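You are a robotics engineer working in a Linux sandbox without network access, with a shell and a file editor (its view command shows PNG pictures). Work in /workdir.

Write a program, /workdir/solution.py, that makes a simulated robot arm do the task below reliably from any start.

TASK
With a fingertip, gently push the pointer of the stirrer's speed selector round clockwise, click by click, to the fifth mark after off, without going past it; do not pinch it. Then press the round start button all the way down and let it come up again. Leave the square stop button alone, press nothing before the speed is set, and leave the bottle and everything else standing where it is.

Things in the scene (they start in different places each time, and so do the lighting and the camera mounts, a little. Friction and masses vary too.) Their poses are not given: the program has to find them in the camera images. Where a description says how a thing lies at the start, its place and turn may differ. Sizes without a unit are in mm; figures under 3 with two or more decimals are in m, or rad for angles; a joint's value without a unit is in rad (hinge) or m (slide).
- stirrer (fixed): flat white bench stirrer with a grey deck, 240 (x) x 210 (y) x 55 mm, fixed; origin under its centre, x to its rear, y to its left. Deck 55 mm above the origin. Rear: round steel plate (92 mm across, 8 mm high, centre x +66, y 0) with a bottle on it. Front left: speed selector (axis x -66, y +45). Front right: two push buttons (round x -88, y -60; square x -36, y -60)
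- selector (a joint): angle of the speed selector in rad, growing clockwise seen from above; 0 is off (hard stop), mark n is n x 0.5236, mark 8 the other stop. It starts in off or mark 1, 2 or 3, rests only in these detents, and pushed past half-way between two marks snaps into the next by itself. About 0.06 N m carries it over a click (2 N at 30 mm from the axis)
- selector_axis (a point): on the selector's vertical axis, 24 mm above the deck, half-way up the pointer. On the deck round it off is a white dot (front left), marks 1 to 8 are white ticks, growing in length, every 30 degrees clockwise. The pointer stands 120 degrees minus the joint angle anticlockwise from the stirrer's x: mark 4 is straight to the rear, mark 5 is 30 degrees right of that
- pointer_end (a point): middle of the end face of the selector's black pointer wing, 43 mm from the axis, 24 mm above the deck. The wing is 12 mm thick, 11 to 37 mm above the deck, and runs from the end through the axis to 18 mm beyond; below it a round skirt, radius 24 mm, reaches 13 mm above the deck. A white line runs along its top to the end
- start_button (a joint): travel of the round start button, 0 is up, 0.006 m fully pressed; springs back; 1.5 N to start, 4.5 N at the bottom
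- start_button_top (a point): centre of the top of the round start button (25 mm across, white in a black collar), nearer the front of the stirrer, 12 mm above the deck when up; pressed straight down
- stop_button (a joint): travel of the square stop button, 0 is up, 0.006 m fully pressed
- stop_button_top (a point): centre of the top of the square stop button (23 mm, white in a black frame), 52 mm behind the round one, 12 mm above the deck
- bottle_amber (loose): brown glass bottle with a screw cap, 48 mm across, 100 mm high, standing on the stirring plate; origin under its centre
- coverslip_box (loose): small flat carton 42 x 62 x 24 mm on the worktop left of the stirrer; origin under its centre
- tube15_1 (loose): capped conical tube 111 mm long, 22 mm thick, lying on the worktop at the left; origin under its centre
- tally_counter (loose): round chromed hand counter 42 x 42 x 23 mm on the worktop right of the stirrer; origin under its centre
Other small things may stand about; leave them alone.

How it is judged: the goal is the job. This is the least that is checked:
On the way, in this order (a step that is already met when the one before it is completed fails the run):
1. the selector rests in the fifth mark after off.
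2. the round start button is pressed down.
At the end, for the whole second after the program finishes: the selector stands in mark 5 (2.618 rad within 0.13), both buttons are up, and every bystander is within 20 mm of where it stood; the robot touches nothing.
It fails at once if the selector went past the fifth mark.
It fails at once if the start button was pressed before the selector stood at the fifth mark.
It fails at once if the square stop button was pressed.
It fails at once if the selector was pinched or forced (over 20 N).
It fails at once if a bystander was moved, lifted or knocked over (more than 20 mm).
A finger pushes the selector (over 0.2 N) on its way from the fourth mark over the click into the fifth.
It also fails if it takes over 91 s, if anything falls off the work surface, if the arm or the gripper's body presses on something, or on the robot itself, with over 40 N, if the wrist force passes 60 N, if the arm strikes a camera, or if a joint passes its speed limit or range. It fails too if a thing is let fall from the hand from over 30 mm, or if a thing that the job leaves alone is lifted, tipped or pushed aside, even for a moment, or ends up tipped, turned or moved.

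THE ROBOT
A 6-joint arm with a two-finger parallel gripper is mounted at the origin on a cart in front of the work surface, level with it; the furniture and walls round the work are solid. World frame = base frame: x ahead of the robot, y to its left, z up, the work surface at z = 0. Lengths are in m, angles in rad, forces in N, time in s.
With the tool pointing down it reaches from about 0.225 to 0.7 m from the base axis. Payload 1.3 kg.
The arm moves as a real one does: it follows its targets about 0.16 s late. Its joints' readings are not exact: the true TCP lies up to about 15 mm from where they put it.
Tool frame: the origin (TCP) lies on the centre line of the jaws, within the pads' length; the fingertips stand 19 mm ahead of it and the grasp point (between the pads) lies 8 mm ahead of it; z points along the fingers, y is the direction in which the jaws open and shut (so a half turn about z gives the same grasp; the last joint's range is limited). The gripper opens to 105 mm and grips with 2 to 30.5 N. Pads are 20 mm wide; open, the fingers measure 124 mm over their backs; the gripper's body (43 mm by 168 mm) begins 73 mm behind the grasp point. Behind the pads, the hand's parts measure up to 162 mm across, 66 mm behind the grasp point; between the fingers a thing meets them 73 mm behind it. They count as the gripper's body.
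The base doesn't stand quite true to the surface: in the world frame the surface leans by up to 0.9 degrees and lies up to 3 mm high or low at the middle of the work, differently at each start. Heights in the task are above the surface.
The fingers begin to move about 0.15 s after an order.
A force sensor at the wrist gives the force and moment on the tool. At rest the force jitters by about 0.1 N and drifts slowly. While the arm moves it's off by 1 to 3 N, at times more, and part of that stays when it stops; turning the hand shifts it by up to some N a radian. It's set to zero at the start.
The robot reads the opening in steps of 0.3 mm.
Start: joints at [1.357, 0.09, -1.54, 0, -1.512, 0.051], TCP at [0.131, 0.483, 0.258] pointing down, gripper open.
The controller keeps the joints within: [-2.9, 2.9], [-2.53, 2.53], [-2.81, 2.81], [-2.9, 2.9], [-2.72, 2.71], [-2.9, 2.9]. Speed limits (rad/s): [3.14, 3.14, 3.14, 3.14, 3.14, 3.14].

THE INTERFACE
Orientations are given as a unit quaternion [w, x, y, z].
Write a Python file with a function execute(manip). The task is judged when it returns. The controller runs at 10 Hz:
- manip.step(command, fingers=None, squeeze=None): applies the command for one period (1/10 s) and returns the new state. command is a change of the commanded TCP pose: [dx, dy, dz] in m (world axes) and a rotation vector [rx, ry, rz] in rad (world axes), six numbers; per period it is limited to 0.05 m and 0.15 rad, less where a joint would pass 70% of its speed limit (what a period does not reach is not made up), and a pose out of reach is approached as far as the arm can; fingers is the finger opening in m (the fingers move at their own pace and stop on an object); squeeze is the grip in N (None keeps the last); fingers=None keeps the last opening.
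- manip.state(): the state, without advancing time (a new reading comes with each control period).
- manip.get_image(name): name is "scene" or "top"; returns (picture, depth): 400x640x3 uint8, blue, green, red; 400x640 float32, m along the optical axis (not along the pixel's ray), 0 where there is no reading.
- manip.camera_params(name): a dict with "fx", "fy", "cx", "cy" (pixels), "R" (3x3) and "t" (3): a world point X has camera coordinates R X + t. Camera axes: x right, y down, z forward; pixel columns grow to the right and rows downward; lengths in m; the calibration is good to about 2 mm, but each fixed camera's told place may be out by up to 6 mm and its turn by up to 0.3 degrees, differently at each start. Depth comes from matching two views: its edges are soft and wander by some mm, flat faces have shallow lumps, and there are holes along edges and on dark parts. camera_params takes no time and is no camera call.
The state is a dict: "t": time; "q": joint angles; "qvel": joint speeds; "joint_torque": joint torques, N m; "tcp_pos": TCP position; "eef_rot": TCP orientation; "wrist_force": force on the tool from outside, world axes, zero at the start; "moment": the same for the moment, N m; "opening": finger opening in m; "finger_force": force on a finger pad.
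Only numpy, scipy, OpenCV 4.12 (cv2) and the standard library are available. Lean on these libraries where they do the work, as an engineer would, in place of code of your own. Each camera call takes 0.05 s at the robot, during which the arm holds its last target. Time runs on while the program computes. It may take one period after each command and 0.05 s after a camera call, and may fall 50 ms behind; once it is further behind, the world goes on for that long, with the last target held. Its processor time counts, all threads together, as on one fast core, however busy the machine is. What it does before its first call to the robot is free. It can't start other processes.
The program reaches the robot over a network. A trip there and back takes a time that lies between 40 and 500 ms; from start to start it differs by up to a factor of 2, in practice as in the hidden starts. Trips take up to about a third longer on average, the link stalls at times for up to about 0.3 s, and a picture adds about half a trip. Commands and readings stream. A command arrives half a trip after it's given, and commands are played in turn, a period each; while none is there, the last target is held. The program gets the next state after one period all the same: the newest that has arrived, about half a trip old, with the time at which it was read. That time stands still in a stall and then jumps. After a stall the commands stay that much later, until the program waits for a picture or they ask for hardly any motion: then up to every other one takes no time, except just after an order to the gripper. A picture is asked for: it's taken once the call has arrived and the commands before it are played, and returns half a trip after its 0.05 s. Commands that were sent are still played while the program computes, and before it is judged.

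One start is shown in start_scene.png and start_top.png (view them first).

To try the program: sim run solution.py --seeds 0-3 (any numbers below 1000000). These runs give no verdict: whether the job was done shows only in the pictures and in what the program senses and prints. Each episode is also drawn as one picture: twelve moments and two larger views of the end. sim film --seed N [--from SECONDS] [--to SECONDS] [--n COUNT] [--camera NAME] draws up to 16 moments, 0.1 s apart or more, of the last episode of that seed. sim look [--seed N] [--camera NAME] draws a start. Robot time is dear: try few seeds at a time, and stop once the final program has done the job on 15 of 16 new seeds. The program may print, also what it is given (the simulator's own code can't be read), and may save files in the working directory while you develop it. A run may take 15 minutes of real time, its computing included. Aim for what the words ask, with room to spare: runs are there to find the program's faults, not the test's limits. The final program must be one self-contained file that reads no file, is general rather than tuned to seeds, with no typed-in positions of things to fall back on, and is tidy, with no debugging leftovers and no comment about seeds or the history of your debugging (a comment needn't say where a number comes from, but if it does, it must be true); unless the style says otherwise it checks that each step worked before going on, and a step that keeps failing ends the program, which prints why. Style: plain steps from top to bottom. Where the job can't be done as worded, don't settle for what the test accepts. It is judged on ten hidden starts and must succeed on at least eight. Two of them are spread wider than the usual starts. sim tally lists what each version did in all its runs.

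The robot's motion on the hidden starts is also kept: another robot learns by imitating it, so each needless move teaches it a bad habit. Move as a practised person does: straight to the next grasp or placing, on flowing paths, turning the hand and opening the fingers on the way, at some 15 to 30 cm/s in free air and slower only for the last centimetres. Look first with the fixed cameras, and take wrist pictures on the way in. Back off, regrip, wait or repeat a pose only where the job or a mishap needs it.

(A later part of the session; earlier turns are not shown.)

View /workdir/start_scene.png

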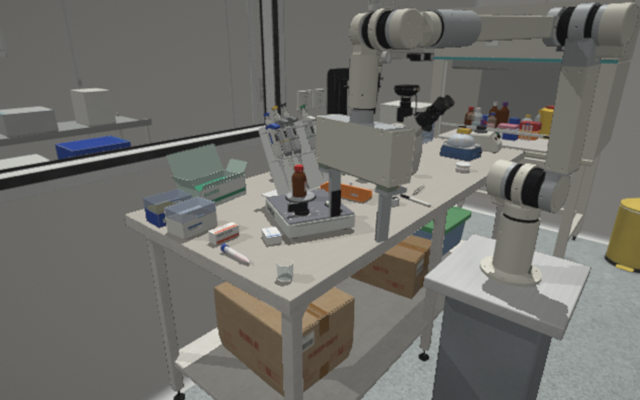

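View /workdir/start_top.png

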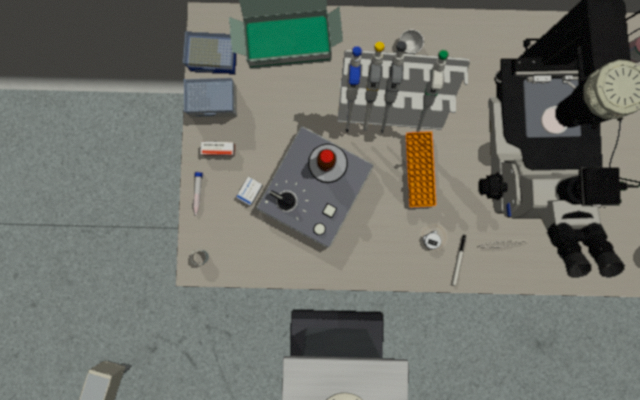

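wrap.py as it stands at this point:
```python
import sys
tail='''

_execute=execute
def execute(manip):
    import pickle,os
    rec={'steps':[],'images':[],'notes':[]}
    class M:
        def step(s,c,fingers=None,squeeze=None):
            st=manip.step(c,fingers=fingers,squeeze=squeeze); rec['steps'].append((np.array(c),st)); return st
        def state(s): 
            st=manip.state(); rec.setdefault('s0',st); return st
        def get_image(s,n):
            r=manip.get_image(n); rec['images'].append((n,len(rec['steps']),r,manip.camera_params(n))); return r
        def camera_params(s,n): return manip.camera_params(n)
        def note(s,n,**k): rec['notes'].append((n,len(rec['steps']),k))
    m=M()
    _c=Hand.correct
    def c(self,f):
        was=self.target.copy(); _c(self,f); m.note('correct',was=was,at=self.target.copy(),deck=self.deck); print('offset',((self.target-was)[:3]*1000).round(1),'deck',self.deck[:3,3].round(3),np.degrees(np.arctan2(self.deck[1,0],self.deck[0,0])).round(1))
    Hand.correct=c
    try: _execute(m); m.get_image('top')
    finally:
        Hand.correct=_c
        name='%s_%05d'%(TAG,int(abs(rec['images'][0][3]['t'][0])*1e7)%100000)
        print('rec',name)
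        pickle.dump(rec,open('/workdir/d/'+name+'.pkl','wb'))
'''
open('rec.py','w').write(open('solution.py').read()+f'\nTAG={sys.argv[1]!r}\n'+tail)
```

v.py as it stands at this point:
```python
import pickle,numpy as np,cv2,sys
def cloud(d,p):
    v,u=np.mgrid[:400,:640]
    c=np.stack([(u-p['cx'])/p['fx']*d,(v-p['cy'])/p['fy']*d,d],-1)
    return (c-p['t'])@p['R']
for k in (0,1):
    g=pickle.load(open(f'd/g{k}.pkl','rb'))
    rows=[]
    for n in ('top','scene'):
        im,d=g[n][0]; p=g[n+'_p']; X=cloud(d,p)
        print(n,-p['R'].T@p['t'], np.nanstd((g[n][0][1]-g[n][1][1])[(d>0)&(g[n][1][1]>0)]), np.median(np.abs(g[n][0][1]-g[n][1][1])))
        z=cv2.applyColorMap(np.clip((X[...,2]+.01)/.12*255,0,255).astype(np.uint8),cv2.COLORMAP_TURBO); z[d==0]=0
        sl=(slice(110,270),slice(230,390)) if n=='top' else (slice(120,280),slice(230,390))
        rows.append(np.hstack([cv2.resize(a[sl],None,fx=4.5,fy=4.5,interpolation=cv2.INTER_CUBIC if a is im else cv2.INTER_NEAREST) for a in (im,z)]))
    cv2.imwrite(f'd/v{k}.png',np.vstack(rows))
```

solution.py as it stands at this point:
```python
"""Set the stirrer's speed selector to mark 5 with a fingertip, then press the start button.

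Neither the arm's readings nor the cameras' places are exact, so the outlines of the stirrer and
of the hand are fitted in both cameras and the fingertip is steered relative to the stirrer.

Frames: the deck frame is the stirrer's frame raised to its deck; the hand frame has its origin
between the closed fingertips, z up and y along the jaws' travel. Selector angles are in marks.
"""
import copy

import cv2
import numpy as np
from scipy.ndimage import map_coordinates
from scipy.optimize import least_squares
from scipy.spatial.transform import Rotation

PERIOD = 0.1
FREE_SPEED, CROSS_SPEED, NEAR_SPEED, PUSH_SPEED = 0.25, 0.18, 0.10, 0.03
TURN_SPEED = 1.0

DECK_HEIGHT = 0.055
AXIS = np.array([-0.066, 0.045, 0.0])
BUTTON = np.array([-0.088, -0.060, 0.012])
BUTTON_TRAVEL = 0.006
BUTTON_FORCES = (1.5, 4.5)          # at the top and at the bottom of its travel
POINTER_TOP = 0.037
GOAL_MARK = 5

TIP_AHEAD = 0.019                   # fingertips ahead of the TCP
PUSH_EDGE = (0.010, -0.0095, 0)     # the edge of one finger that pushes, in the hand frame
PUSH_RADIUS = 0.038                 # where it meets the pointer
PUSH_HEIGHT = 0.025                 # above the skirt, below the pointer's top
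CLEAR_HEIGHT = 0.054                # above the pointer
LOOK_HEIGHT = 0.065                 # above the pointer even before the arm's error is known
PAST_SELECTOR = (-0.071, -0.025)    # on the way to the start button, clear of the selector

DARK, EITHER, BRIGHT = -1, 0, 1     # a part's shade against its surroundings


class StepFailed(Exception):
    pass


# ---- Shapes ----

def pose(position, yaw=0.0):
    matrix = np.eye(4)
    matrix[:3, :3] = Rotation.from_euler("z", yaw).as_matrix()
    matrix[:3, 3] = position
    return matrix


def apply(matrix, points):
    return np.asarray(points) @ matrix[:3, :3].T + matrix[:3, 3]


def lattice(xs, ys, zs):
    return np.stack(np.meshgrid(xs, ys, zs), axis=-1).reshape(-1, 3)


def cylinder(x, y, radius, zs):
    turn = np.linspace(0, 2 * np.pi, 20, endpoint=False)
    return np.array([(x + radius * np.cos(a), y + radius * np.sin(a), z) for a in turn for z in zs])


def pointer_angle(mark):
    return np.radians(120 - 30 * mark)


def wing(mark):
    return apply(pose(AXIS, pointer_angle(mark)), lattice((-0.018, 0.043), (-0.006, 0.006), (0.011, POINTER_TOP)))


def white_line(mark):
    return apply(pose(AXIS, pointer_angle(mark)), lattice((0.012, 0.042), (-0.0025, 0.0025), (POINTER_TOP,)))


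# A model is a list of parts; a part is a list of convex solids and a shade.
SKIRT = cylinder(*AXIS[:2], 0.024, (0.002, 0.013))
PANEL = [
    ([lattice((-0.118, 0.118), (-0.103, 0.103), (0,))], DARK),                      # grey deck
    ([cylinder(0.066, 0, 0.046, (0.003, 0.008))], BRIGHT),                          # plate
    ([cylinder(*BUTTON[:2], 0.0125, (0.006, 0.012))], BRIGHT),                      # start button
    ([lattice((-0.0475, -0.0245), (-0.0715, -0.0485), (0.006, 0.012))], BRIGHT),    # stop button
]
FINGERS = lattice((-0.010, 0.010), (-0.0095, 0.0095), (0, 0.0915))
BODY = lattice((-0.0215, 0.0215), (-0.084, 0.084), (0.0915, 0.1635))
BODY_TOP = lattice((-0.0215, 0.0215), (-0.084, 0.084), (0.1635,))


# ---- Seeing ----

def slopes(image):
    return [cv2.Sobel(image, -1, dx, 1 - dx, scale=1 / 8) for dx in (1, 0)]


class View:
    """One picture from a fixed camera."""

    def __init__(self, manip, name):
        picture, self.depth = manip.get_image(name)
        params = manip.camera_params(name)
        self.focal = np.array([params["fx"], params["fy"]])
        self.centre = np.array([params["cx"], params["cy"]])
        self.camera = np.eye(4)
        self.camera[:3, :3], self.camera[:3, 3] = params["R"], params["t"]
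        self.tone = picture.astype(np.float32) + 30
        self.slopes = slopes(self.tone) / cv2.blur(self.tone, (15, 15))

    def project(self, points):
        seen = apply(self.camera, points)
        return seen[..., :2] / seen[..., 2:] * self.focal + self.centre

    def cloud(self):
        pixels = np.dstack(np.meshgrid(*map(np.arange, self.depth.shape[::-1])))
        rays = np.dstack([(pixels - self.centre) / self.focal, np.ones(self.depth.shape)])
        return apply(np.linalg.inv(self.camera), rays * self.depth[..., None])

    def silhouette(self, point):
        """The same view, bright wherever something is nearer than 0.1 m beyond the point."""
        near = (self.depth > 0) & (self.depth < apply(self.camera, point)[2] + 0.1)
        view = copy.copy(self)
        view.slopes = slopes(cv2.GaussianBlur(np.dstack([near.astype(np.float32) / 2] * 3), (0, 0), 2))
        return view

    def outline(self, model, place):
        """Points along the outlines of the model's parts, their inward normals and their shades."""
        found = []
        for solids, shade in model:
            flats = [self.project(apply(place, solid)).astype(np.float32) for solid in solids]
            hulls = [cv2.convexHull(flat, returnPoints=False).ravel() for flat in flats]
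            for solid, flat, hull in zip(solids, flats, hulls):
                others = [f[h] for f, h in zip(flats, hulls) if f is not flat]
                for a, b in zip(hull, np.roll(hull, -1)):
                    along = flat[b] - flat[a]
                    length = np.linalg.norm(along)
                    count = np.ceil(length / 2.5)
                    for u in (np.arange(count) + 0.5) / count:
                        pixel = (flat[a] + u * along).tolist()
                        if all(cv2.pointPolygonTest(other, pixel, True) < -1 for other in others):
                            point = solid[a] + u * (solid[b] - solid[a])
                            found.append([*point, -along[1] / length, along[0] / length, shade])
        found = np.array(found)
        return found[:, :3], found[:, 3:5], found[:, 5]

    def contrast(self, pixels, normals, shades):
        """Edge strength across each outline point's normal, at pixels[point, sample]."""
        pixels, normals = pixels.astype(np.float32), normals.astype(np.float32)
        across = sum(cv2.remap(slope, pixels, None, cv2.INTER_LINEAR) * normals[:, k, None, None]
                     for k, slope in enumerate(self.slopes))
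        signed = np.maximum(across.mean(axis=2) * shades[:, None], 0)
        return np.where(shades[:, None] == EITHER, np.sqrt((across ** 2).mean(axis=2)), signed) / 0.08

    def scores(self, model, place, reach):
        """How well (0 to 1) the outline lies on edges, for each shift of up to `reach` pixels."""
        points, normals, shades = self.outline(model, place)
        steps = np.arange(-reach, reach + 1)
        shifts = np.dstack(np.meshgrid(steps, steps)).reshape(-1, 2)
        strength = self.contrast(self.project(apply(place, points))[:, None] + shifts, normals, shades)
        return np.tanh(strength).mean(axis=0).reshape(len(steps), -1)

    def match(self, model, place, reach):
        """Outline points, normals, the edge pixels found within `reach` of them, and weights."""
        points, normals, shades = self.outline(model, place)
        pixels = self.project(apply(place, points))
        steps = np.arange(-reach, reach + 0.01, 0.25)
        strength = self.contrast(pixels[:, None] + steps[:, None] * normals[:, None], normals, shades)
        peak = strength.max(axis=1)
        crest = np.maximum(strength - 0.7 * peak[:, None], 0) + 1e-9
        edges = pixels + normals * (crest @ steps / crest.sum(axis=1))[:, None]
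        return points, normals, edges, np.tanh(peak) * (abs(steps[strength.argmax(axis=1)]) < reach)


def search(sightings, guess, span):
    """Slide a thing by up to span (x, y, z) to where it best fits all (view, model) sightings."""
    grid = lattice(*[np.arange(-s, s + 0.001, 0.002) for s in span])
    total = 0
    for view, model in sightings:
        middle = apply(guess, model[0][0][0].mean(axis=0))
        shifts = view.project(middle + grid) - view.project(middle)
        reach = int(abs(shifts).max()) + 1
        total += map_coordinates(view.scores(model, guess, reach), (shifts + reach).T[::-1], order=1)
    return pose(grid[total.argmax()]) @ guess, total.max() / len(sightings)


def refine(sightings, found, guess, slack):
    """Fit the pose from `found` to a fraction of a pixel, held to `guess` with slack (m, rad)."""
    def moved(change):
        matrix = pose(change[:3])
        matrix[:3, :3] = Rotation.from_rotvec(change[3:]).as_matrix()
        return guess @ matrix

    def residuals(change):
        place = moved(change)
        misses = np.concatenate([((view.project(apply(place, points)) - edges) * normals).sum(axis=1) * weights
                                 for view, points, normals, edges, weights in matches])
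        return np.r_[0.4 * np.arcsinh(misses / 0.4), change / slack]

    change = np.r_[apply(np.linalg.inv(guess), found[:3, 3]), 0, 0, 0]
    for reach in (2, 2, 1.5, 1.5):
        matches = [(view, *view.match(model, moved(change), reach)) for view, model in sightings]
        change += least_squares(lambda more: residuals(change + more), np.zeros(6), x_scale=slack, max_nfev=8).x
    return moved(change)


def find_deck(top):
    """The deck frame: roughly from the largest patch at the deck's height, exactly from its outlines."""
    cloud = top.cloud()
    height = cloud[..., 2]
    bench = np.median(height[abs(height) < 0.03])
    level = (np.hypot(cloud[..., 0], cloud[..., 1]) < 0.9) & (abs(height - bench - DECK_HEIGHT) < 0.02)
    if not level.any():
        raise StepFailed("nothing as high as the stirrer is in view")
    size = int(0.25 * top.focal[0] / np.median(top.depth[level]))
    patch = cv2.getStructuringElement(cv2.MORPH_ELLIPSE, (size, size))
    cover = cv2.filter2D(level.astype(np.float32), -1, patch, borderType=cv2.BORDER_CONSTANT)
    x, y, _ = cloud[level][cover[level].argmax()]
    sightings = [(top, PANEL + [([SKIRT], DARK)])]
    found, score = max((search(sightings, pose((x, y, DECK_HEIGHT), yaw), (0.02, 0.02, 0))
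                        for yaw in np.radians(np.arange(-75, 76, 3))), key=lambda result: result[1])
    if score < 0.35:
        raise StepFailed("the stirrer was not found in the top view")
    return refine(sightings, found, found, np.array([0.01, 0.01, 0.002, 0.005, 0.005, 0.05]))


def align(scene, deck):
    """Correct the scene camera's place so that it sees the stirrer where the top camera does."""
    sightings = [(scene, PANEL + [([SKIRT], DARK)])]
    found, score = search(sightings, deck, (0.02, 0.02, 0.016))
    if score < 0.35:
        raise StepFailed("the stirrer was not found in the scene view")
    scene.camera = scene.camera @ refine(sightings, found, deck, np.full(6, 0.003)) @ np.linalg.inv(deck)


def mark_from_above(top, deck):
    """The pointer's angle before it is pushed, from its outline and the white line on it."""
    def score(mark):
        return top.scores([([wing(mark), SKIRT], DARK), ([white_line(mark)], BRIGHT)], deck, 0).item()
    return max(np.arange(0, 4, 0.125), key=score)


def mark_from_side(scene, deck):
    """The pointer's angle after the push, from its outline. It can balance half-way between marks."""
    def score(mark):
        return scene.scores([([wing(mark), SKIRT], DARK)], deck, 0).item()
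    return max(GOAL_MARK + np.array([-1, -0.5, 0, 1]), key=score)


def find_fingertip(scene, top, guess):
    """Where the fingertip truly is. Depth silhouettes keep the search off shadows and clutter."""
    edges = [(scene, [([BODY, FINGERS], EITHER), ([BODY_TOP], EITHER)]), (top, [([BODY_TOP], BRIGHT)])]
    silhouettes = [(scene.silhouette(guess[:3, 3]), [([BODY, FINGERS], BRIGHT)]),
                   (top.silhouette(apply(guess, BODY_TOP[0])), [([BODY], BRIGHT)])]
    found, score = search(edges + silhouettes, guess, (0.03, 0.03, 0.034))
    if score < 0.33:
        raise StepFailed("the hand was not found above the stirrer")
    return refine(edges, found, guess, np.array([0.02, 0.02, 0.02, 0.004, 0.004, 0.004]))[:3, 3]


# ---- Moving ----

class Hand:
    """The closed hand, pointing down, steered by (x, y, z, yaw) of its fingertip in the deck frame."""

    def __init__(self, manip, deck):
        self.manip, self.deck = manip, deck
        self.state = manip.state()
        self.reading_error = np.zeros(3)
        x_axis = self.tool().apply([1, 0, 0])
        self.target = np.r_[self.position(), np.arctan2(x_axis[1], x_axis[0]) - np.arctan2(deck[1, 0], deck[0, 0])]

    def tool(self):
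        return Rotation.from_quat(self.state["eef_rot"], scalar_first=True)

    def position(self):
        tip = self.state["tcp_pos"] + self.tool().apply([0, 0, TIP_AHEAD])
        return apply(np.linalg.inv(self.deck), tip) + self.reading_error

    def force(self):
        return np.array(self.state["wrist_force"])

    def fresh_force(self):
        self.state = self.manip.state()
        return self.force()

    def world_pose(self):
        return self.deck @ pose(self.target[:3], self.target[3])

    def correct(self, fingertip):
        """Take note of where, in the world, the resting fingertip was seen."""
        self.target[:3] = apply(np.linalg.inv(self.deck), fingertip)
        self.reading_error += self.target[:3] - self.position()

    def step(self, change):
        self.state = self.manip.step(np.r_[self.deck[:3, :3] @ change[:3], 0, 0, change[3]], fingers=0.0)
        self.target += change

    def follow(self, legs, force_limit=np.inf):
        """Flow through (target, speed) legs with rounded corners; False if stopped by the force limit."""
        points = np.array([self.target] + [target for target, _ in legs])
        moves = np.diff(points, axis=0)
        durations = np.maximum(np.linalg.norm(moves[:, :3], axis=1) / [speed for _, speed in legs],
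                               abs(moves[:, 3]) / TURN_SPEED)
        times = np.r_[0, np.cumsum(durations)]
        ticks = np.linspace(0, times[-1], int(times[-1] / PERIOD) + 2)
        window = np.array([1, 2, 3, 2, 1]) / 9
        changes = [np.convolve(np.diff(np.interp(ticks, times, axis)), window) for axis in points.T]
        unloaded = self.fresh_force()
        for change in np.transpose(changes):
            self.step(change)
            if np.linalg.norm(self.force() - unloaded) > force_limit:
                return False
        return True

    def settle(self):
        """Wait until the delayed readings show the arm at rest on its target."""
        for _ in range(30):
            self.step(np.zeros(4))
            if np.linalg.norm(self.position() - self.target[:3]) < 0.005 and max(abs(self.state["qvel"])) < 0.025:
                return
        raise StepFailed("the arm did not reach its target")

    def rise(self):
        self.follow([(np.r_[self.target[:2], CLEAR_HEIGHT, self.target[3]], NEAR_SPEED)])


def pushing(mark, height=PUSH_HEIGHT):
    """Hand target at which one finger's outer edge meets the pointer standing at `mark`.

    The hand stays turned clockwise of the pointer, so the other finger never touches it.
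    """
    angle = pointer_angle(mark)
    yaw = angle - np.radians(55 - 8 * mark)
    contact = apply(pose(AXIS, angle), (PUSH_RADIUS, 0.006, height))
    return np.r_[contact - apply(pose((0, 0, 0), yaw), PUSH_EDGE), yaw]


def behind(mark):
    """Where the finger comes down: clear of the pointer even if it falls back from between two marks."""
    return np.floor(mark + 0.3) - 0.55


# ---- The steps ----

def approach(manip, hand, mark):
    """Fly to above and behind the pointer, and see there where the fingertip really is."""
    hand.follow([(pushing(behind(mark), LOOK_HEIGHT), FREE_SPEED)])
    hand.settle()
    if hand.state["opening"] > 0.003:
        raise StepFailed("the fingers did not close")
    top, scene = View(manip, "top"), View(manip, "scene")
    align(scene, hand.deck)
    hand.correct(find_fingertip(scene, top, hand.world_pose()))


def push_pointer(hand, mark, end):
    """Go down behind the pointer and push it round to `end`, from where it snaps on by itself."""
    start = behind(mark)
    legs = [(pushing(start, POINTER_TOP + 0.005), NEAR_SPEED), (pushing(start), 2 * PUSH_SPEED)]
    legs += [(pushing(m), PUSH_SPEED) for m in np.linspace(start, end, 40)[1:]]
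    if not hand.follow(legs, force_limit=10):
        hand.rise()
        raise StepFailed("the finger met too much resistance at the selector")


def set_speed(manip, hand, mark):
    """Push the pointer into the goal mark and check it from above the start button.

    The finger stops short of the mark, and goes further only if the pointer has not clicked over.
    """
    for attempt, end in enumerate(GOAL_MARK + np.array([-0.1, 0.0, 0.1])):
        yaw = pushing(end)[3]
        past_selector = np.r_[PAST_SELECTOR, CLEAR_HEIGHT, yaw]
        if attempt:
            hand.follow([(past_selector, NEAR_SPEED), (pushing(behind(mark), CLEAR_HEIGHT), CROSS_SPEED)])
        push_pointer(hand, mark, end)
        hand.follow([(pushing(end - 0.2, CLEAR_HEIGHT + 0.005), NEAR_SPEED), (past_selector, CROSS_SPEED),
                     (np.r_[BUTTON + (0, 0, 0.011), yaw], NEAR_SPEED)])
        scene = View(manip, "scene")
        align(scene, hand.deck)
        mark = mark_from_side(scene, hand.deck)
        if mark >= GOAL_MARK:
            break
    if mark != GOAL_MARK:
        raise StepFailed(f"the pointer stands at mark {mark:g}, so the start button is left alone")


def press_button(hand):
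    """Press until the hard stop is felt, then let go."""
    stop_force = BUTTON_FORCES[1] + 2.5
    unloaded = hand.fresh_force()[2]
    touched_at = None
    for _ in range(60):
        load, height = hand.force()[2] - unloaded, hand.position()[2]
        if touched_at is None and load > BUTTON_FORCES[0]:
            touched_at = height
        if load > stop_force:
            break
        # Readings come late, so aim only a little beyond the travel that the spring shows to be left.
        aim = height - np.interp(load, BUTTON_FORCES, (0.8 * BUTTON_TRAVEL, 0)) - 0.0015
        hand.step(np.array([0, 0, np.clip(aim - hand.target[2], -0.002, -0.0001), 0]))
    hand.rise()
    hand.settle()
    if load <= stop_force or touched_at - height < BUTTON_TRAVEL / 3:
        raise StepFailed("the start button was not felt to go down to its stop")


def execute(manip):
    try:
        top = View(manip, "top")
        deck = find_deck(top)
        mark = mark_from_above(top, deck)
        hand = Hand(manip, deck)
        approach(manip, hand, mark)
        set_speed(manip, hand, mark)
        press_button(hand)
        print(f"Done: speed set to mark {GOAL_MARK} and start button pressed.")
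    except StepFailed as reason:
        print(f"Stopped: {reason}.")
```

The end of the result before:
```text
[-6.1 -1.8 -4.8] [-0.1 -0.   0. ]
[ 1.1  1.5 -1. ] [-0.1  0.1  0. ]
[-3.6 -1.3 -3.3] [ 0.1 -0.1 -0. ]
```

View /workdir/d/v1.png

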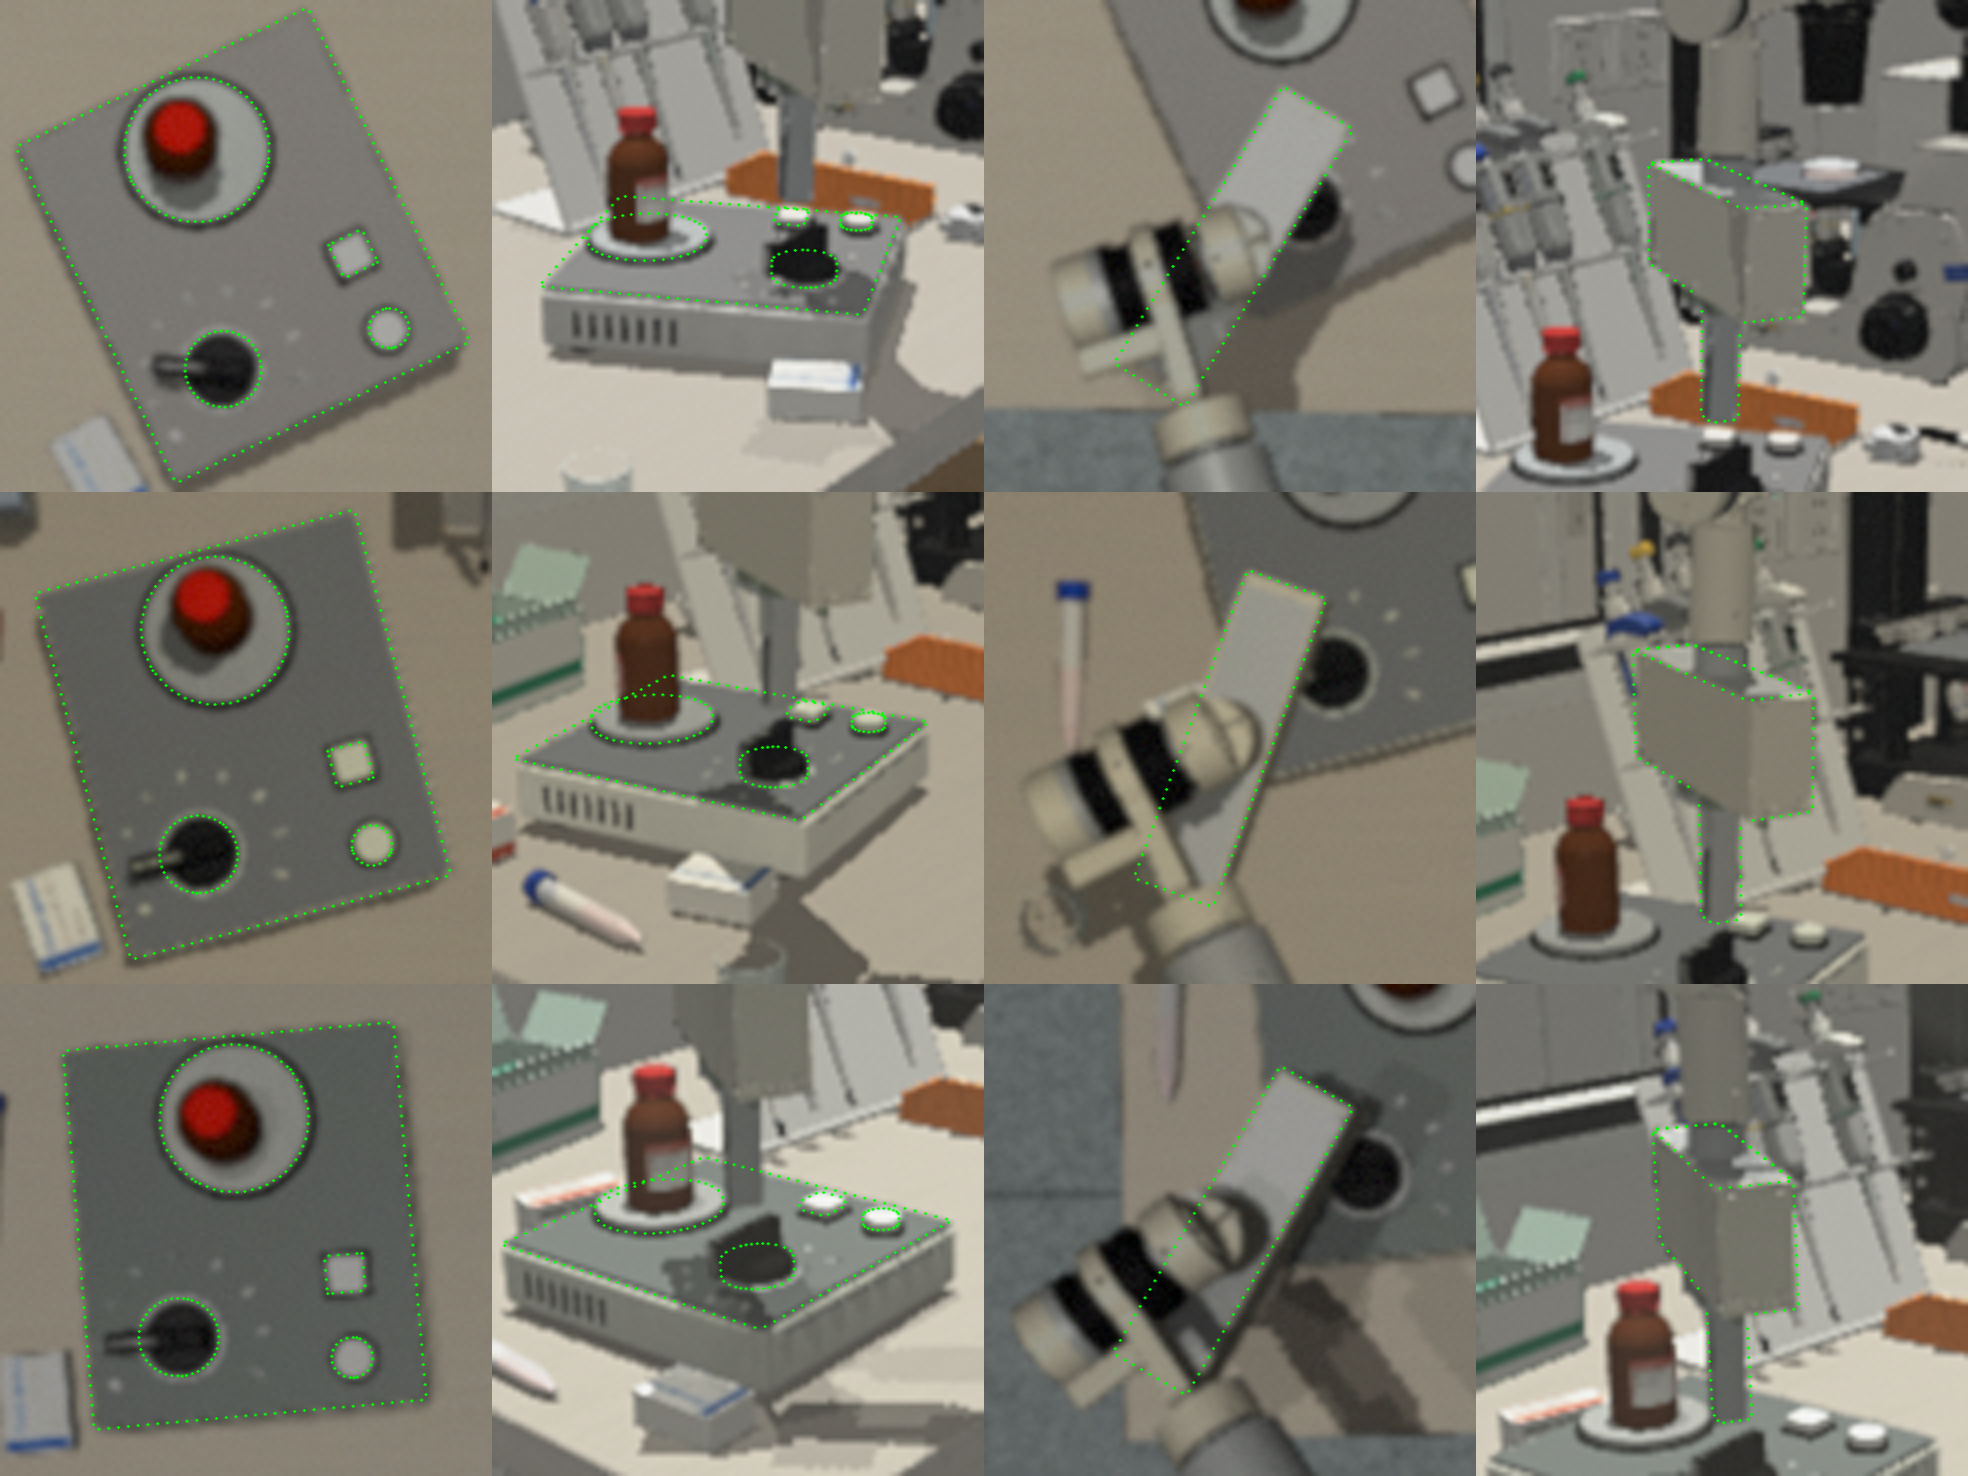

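```bash
cd /workdir; sed -i 's/(0, 0.0915))/(0, 0.093))/; s/(0.0915, 0.1635)/(0.093, 0.165)/; s/(0.1635,)/(0.165,)/; s/np.array(\[-0.1, 0.0, 0.1\])/np.array([-0.08, 0.02, 0.12])/' solution.py; grep -n "0.093\|0.165\|-0.08," solution.py; md5sum solution.py; python3 wrap.py e; sim run rec.py --seeds 1000-1007; python3 pl.py e;  cp d/v0.png d/v2.png
```

View /workdir/d/v2.png

```text
86:FINGERS = lattice((-0.010, 0.010), (-0.0095, 0.0095), (0, 0.093))
87:BODY = lattice((-0.0215, 0.0215), (-0.084, 0.084), (0.093, 0.165))
88:BODY_TOP = lattice((-0.0215, 0.0215), (-0.084, 0.084), (0.165,))
371:    for attempt, end in enumerate(GOAL_MARK + np.array([-0.08, 0.02, 0.12])):
2c4af18c169adc73b26d7e1f2250291b  solution.py
seed 1000: ran (15.63 s, 0.73 s of it while the program computed)
  peaks (forces smoothed over 0.04 s; joint_speed as a share of its limit): {'wrist_N': 12.86, 'joint_speed': 0.18}
  printed:
    offset [ 0.   7.6 10.8] deck [0.528 0.122 0.057] -31.4
    Done: speed set to mark 5 and start button pressed.
    rec e_37664
seed 1001: ran (16.77 s, 0.68 s of it while the program computed)
  peaks (forces smoothed over 0.04 s; joint_speed as a share of its limit): {'wrist_N': 11.88, 'joint_speed': 0.27}
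  printed:
    offset [ 2.4 -3.4  9.1] deck [0.56  0.103 0.056] 29.7
    Done: speed set to mark 5 and start button pressed.
    rec e_76696
seed 1002: ran (16.81 s, 0.66 s of it while the program computed)
  peaks (forces smoothed over 0.04 s; joint_speed as a share of its limit): {'wrist_N': 11.8, 'joint_speed': 0.17}
  printed:
    offset [ 5.2 -1.4  7.4] deck [0.57  0.038 0.054] -12.3
    Done: speed set to mark 5 and start button pressed.
    rec e_31713
seed 1003: ran (15.82 s, 0.62 s of it while the program computed)
  peaks (forces smoothed over 0.04 s; joint_speed as a share of its limit): {'wrist_N': 11.61, 'joint_speed': 0.17}
  printed:
    offset [6.1 4.3 8.3] deck [0.602 0.163 0.055] 34.7
    Done: speed set to mark 5 and start button pressed.
    rec e_14550
seed 1004: ran (15.81 s, 0.64 s of it while the program computed)
  peaks (forces smoothed over 0.04 s; joint_speed as a share of its limit): {'wrist_N': 15.41, 'joint_speed': 0.18}
  printed:
    offset [ 0.9 -2.3  9.7] deck [0.524 0.04  0.054] -3.0
    Done: speed set to mark 5 and start button pressed.
    rec e_67979
seed 1005: ran (14.82 s, 0.6 s of it while the program computed)
  peaks (forces smoothed over 0.04 s; joint_speed as a share of its limit): {'wrist_N': 16.31, 'joint_speed': 0.17}
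  printed:
    offset [-2.4 -2.   9.8] deck [0.587 0.068 0.055] -23.6
    Done: speed set to mark 5 and start button pressed.
    rec e_82127
seed 1006: ran (15.52 s, 0.57 s of it while the program computed)
  peaks (forces smoothed over 0.04 s; joint_speed as a share of its limit): {'wrist_N': 12.43, 'joint_speed': 0.17}
  printed:
    offset [-0.8  5.7  9.2] deck [0.597 0.112 0.056] -14.3
    Done: speed set to mark 5 and start button pressed.
    rec e_66499
seed 1007: ran (14.61 s, 0.68 s of it while the program computed)
  peaks (forces smoothed over 0.04 s; joint_speed as a share of its limit): {'wrist_N': 13.59, 'joint_speed': 0.17}
  printed:
    offset [ 1.   1.3 12. ] deck [0.51  0.078 0.055] 3.4
    Done: speed set to mark 5 and start button pressed.
    rec e_55931
seed 1000 drawn, picture: /workdir/pics/film_38_1000.png
seed 1001 drawn, picture: /workdir/pics/film_38_1001.png
seed 1002 drawn, picture: /workdir/pics/film_38_1002.png
seed 1003 drawn, picture: /workdir/pics/film_38_1003.png
seed 1004 drawn, picture: /workdir/pics/film_38_1004.png
seed 1005 drawn, picture: /workdir/pics/film_38_1005.png
seed 1006 drawn, picture: /workdir/pics/film_38_1006.png
seed 1007 drawn, picture: /workdir/pics/film_38_1007.png
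8 run
```

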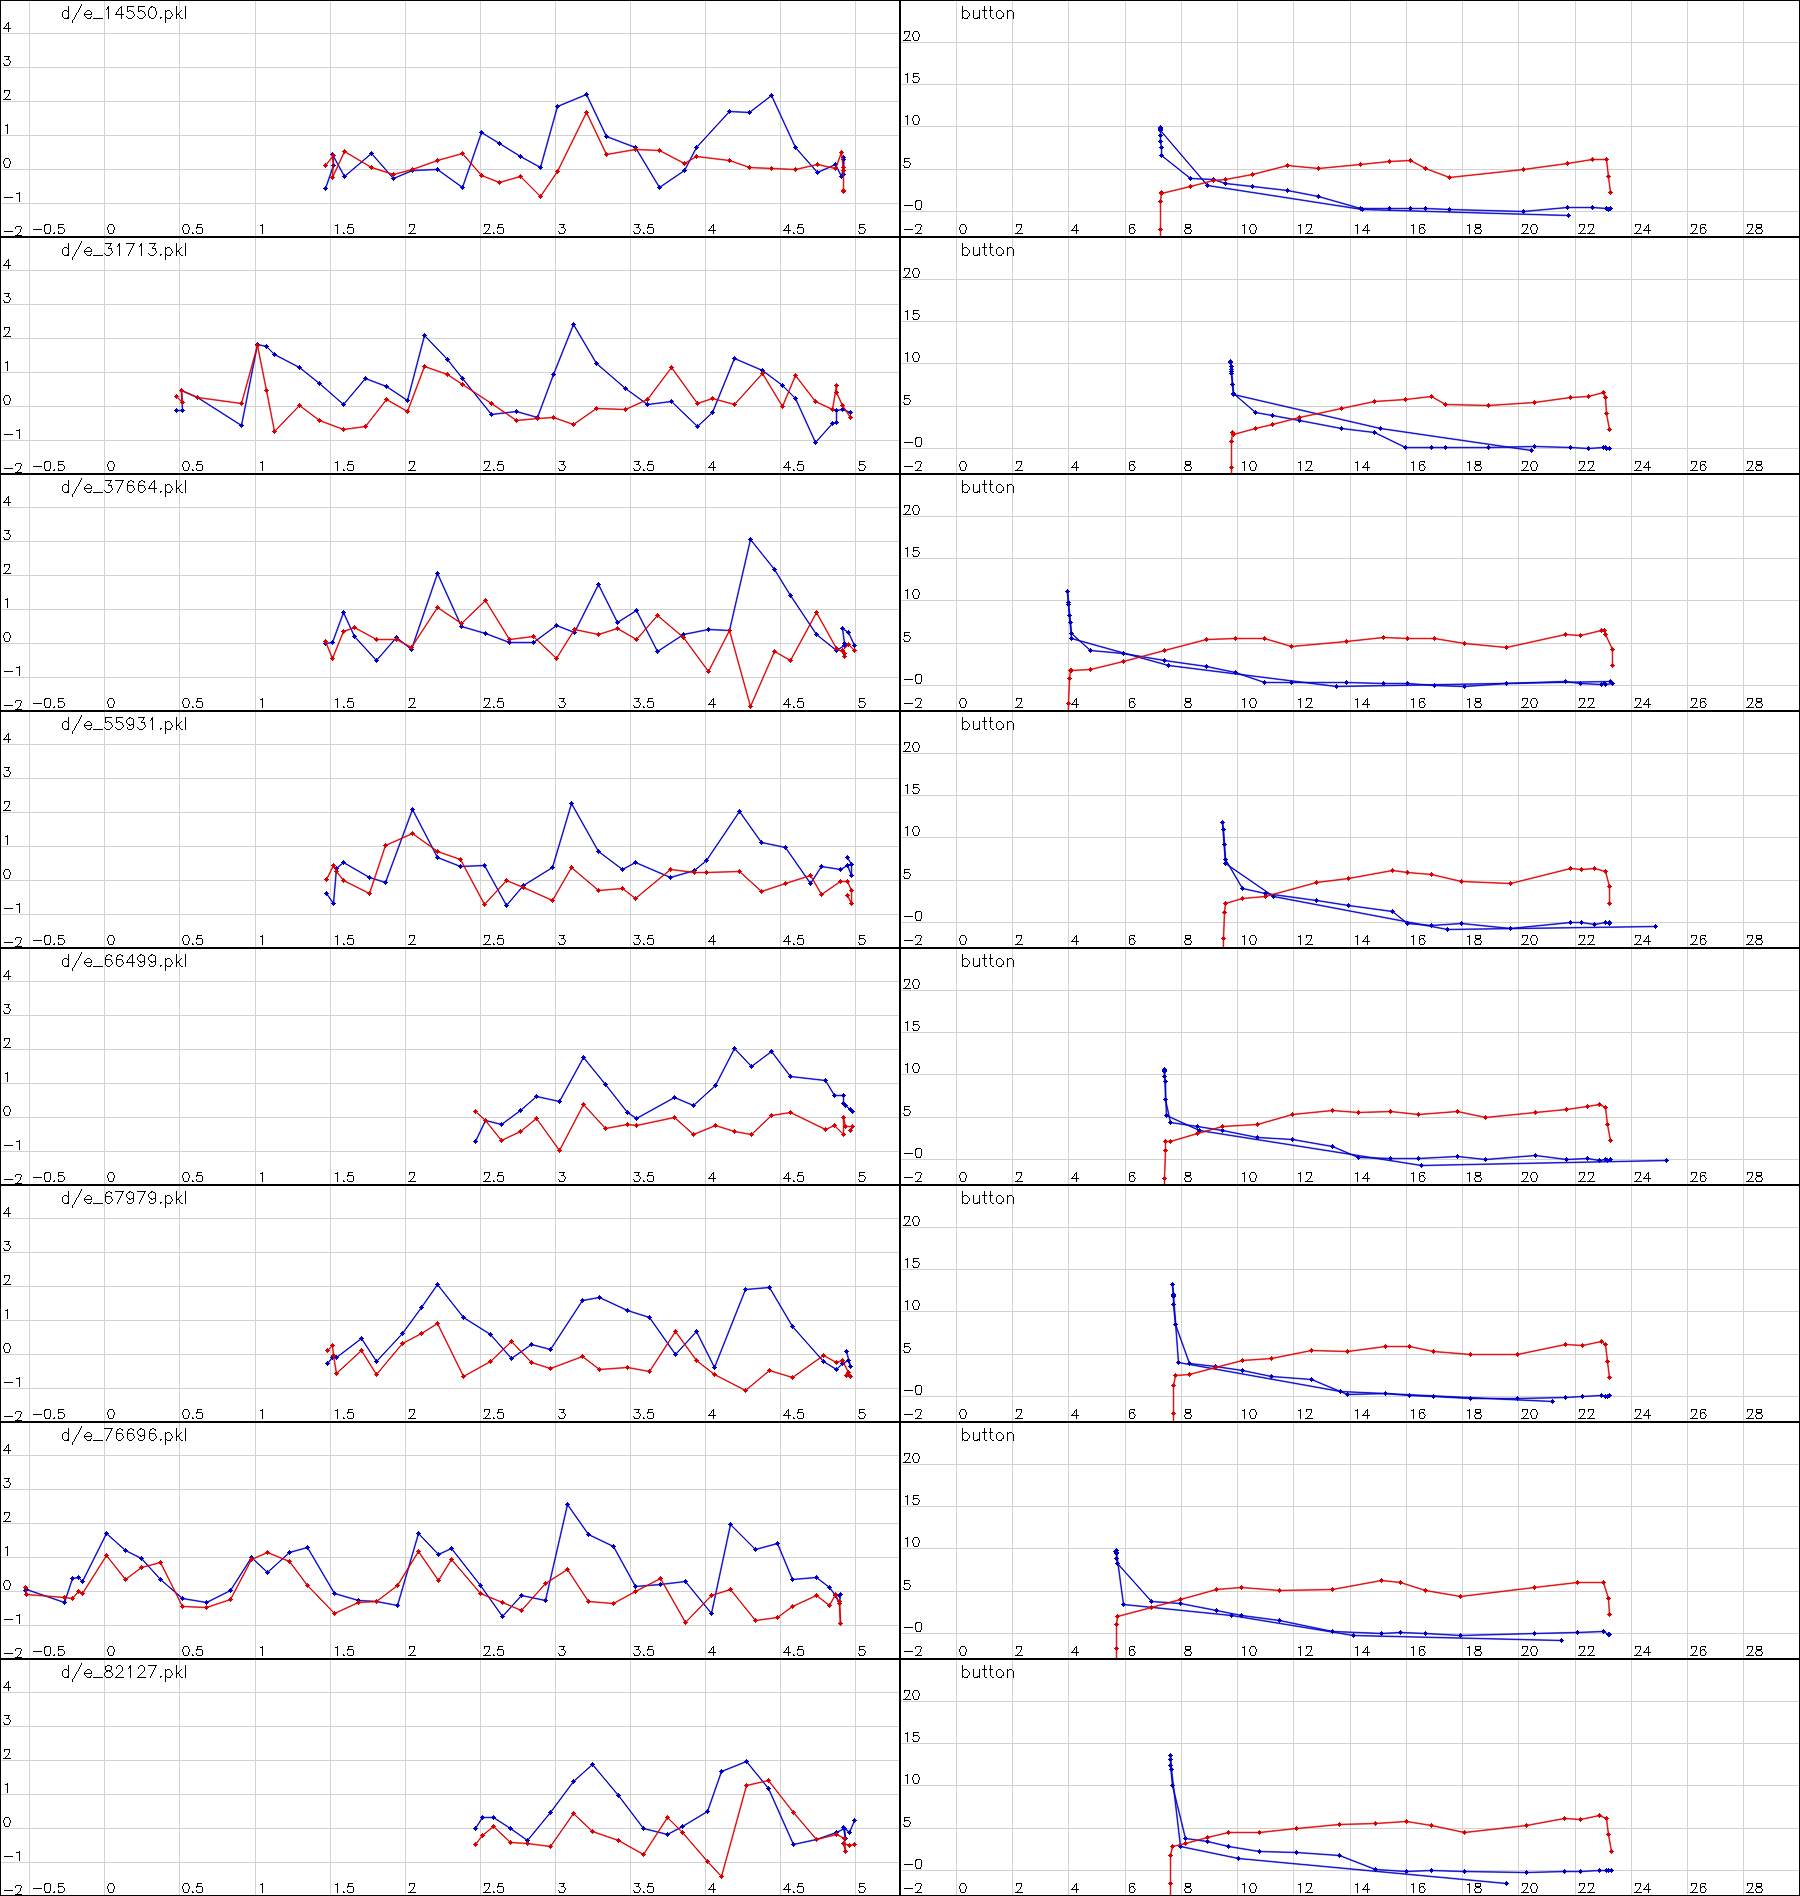

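```bash
cd /workdir; sim run solution.py --seeds 1008-1015 | grep -v drawn; python3 - <<'E'
import cv2,glob,numpy as np
T=[]
for s in range(1000,1016):
    a=cv2.imread(sorted(glob.glob(f'pics/film_*_{s}.png'))[-1])
    t=np.hstack([a[790:990,200:400],a[790:990,790:990]]); t=cv2.resize(t,None,fx=1.65,fy=1.65,interpolation=cv2.INTER_CUBIC)
    cv2.putText(t,str(s),(4,18),0,.6,(0,255,255),2); T.append(t)
for k in (0,1):
    U=T[k*8:k*8+8]+[T[0]*0]
    cv2.imwrite(f'd/v{k}.png',np.vstack([np.hstack(U[i:i+3]) for i in (0,3,6)]))
E
```

View /workdir/d/v0.png

View /workdir/d/v1.png

```text
seed 1008: ran (15.23 s, 0.68 s of it while the program computed)
  peaks (forces smoothed over 0.04 s; joint_speed as a share of its limit): {'wrist_N': 11.82, 'joint_speed': 0.17}
  printed:
    Done: speed set to mark 5 and start button pressed.
seed 1009: ran (13.8 s, 0.68 s of it while the program computed)
  peaks (forces smoothed over 0.04 s; joint_speed as a share of its limit): {'wrist_N': 13.22, 'joint_speed': 0.17}
  printed:
    Done: speed set to mark 5 and start button pressed.
seed 1010: ran (14.52 s, 0.59 s of it while the program computed)
  peaks (forces smoothed over 0.04 s; joint_speed as a share of its limit): {'wrist_N': 10.65, 'joint_speed': 0.19}
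  printed:
    Done: speed set to mark 5 and start button pressed.
seed 1011: ran (15.72 s, 0.6 s of it while the program computed)
  peaks (forces smoothed over 0.04 s; joint_speed as a share of its limit): {'wrist_N': 12.01, 'joint_speed': 0.17}
  printed:
    Done: speed set to mark 5 and start button pressed.
seed 1012: ran (15.3 s, 0.63 s of it while the program computed)
  peaks (forces smoothed over 0.04 s; joint_speed as a share of its limit): {'wrist_N': 17.48, 'joint_speed': 0.17}
  printed:
    Done: speed set to mark 5 and start button pressed.
seed 1013: ran (14.33 s, 0.62 s of it while the program computed)
  peaks (forces smoothed over 0.04 s; joint_speed as a share of its limit): {'wrist_N': 12.28, 'joint_speed': 0.18}
  printed:
    Done: speed set to mark 5 and start button pressed.
seed 1014: ran (16.04 s, 0.64 s of it while the program computed)
  peaks (forces smoothed over 0.04 s; joint_speed as a share of its limit): {'wrist_N': 10.62, 'joint_speed': 0.18}
  printed:
    Done: speed set to mark 5 and start button pressed.
seed 1015: ran (17.49 s, 0.61 s of it while the program computed)
  peaks (forces smoothed over 0.04 s; joint_speed as a share of its limit): {'wrist_N': 15.11, 'joint_speed': 0.18}
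  printed:
    Done: speed set to mark 5 and start button pressed.
8 run
```

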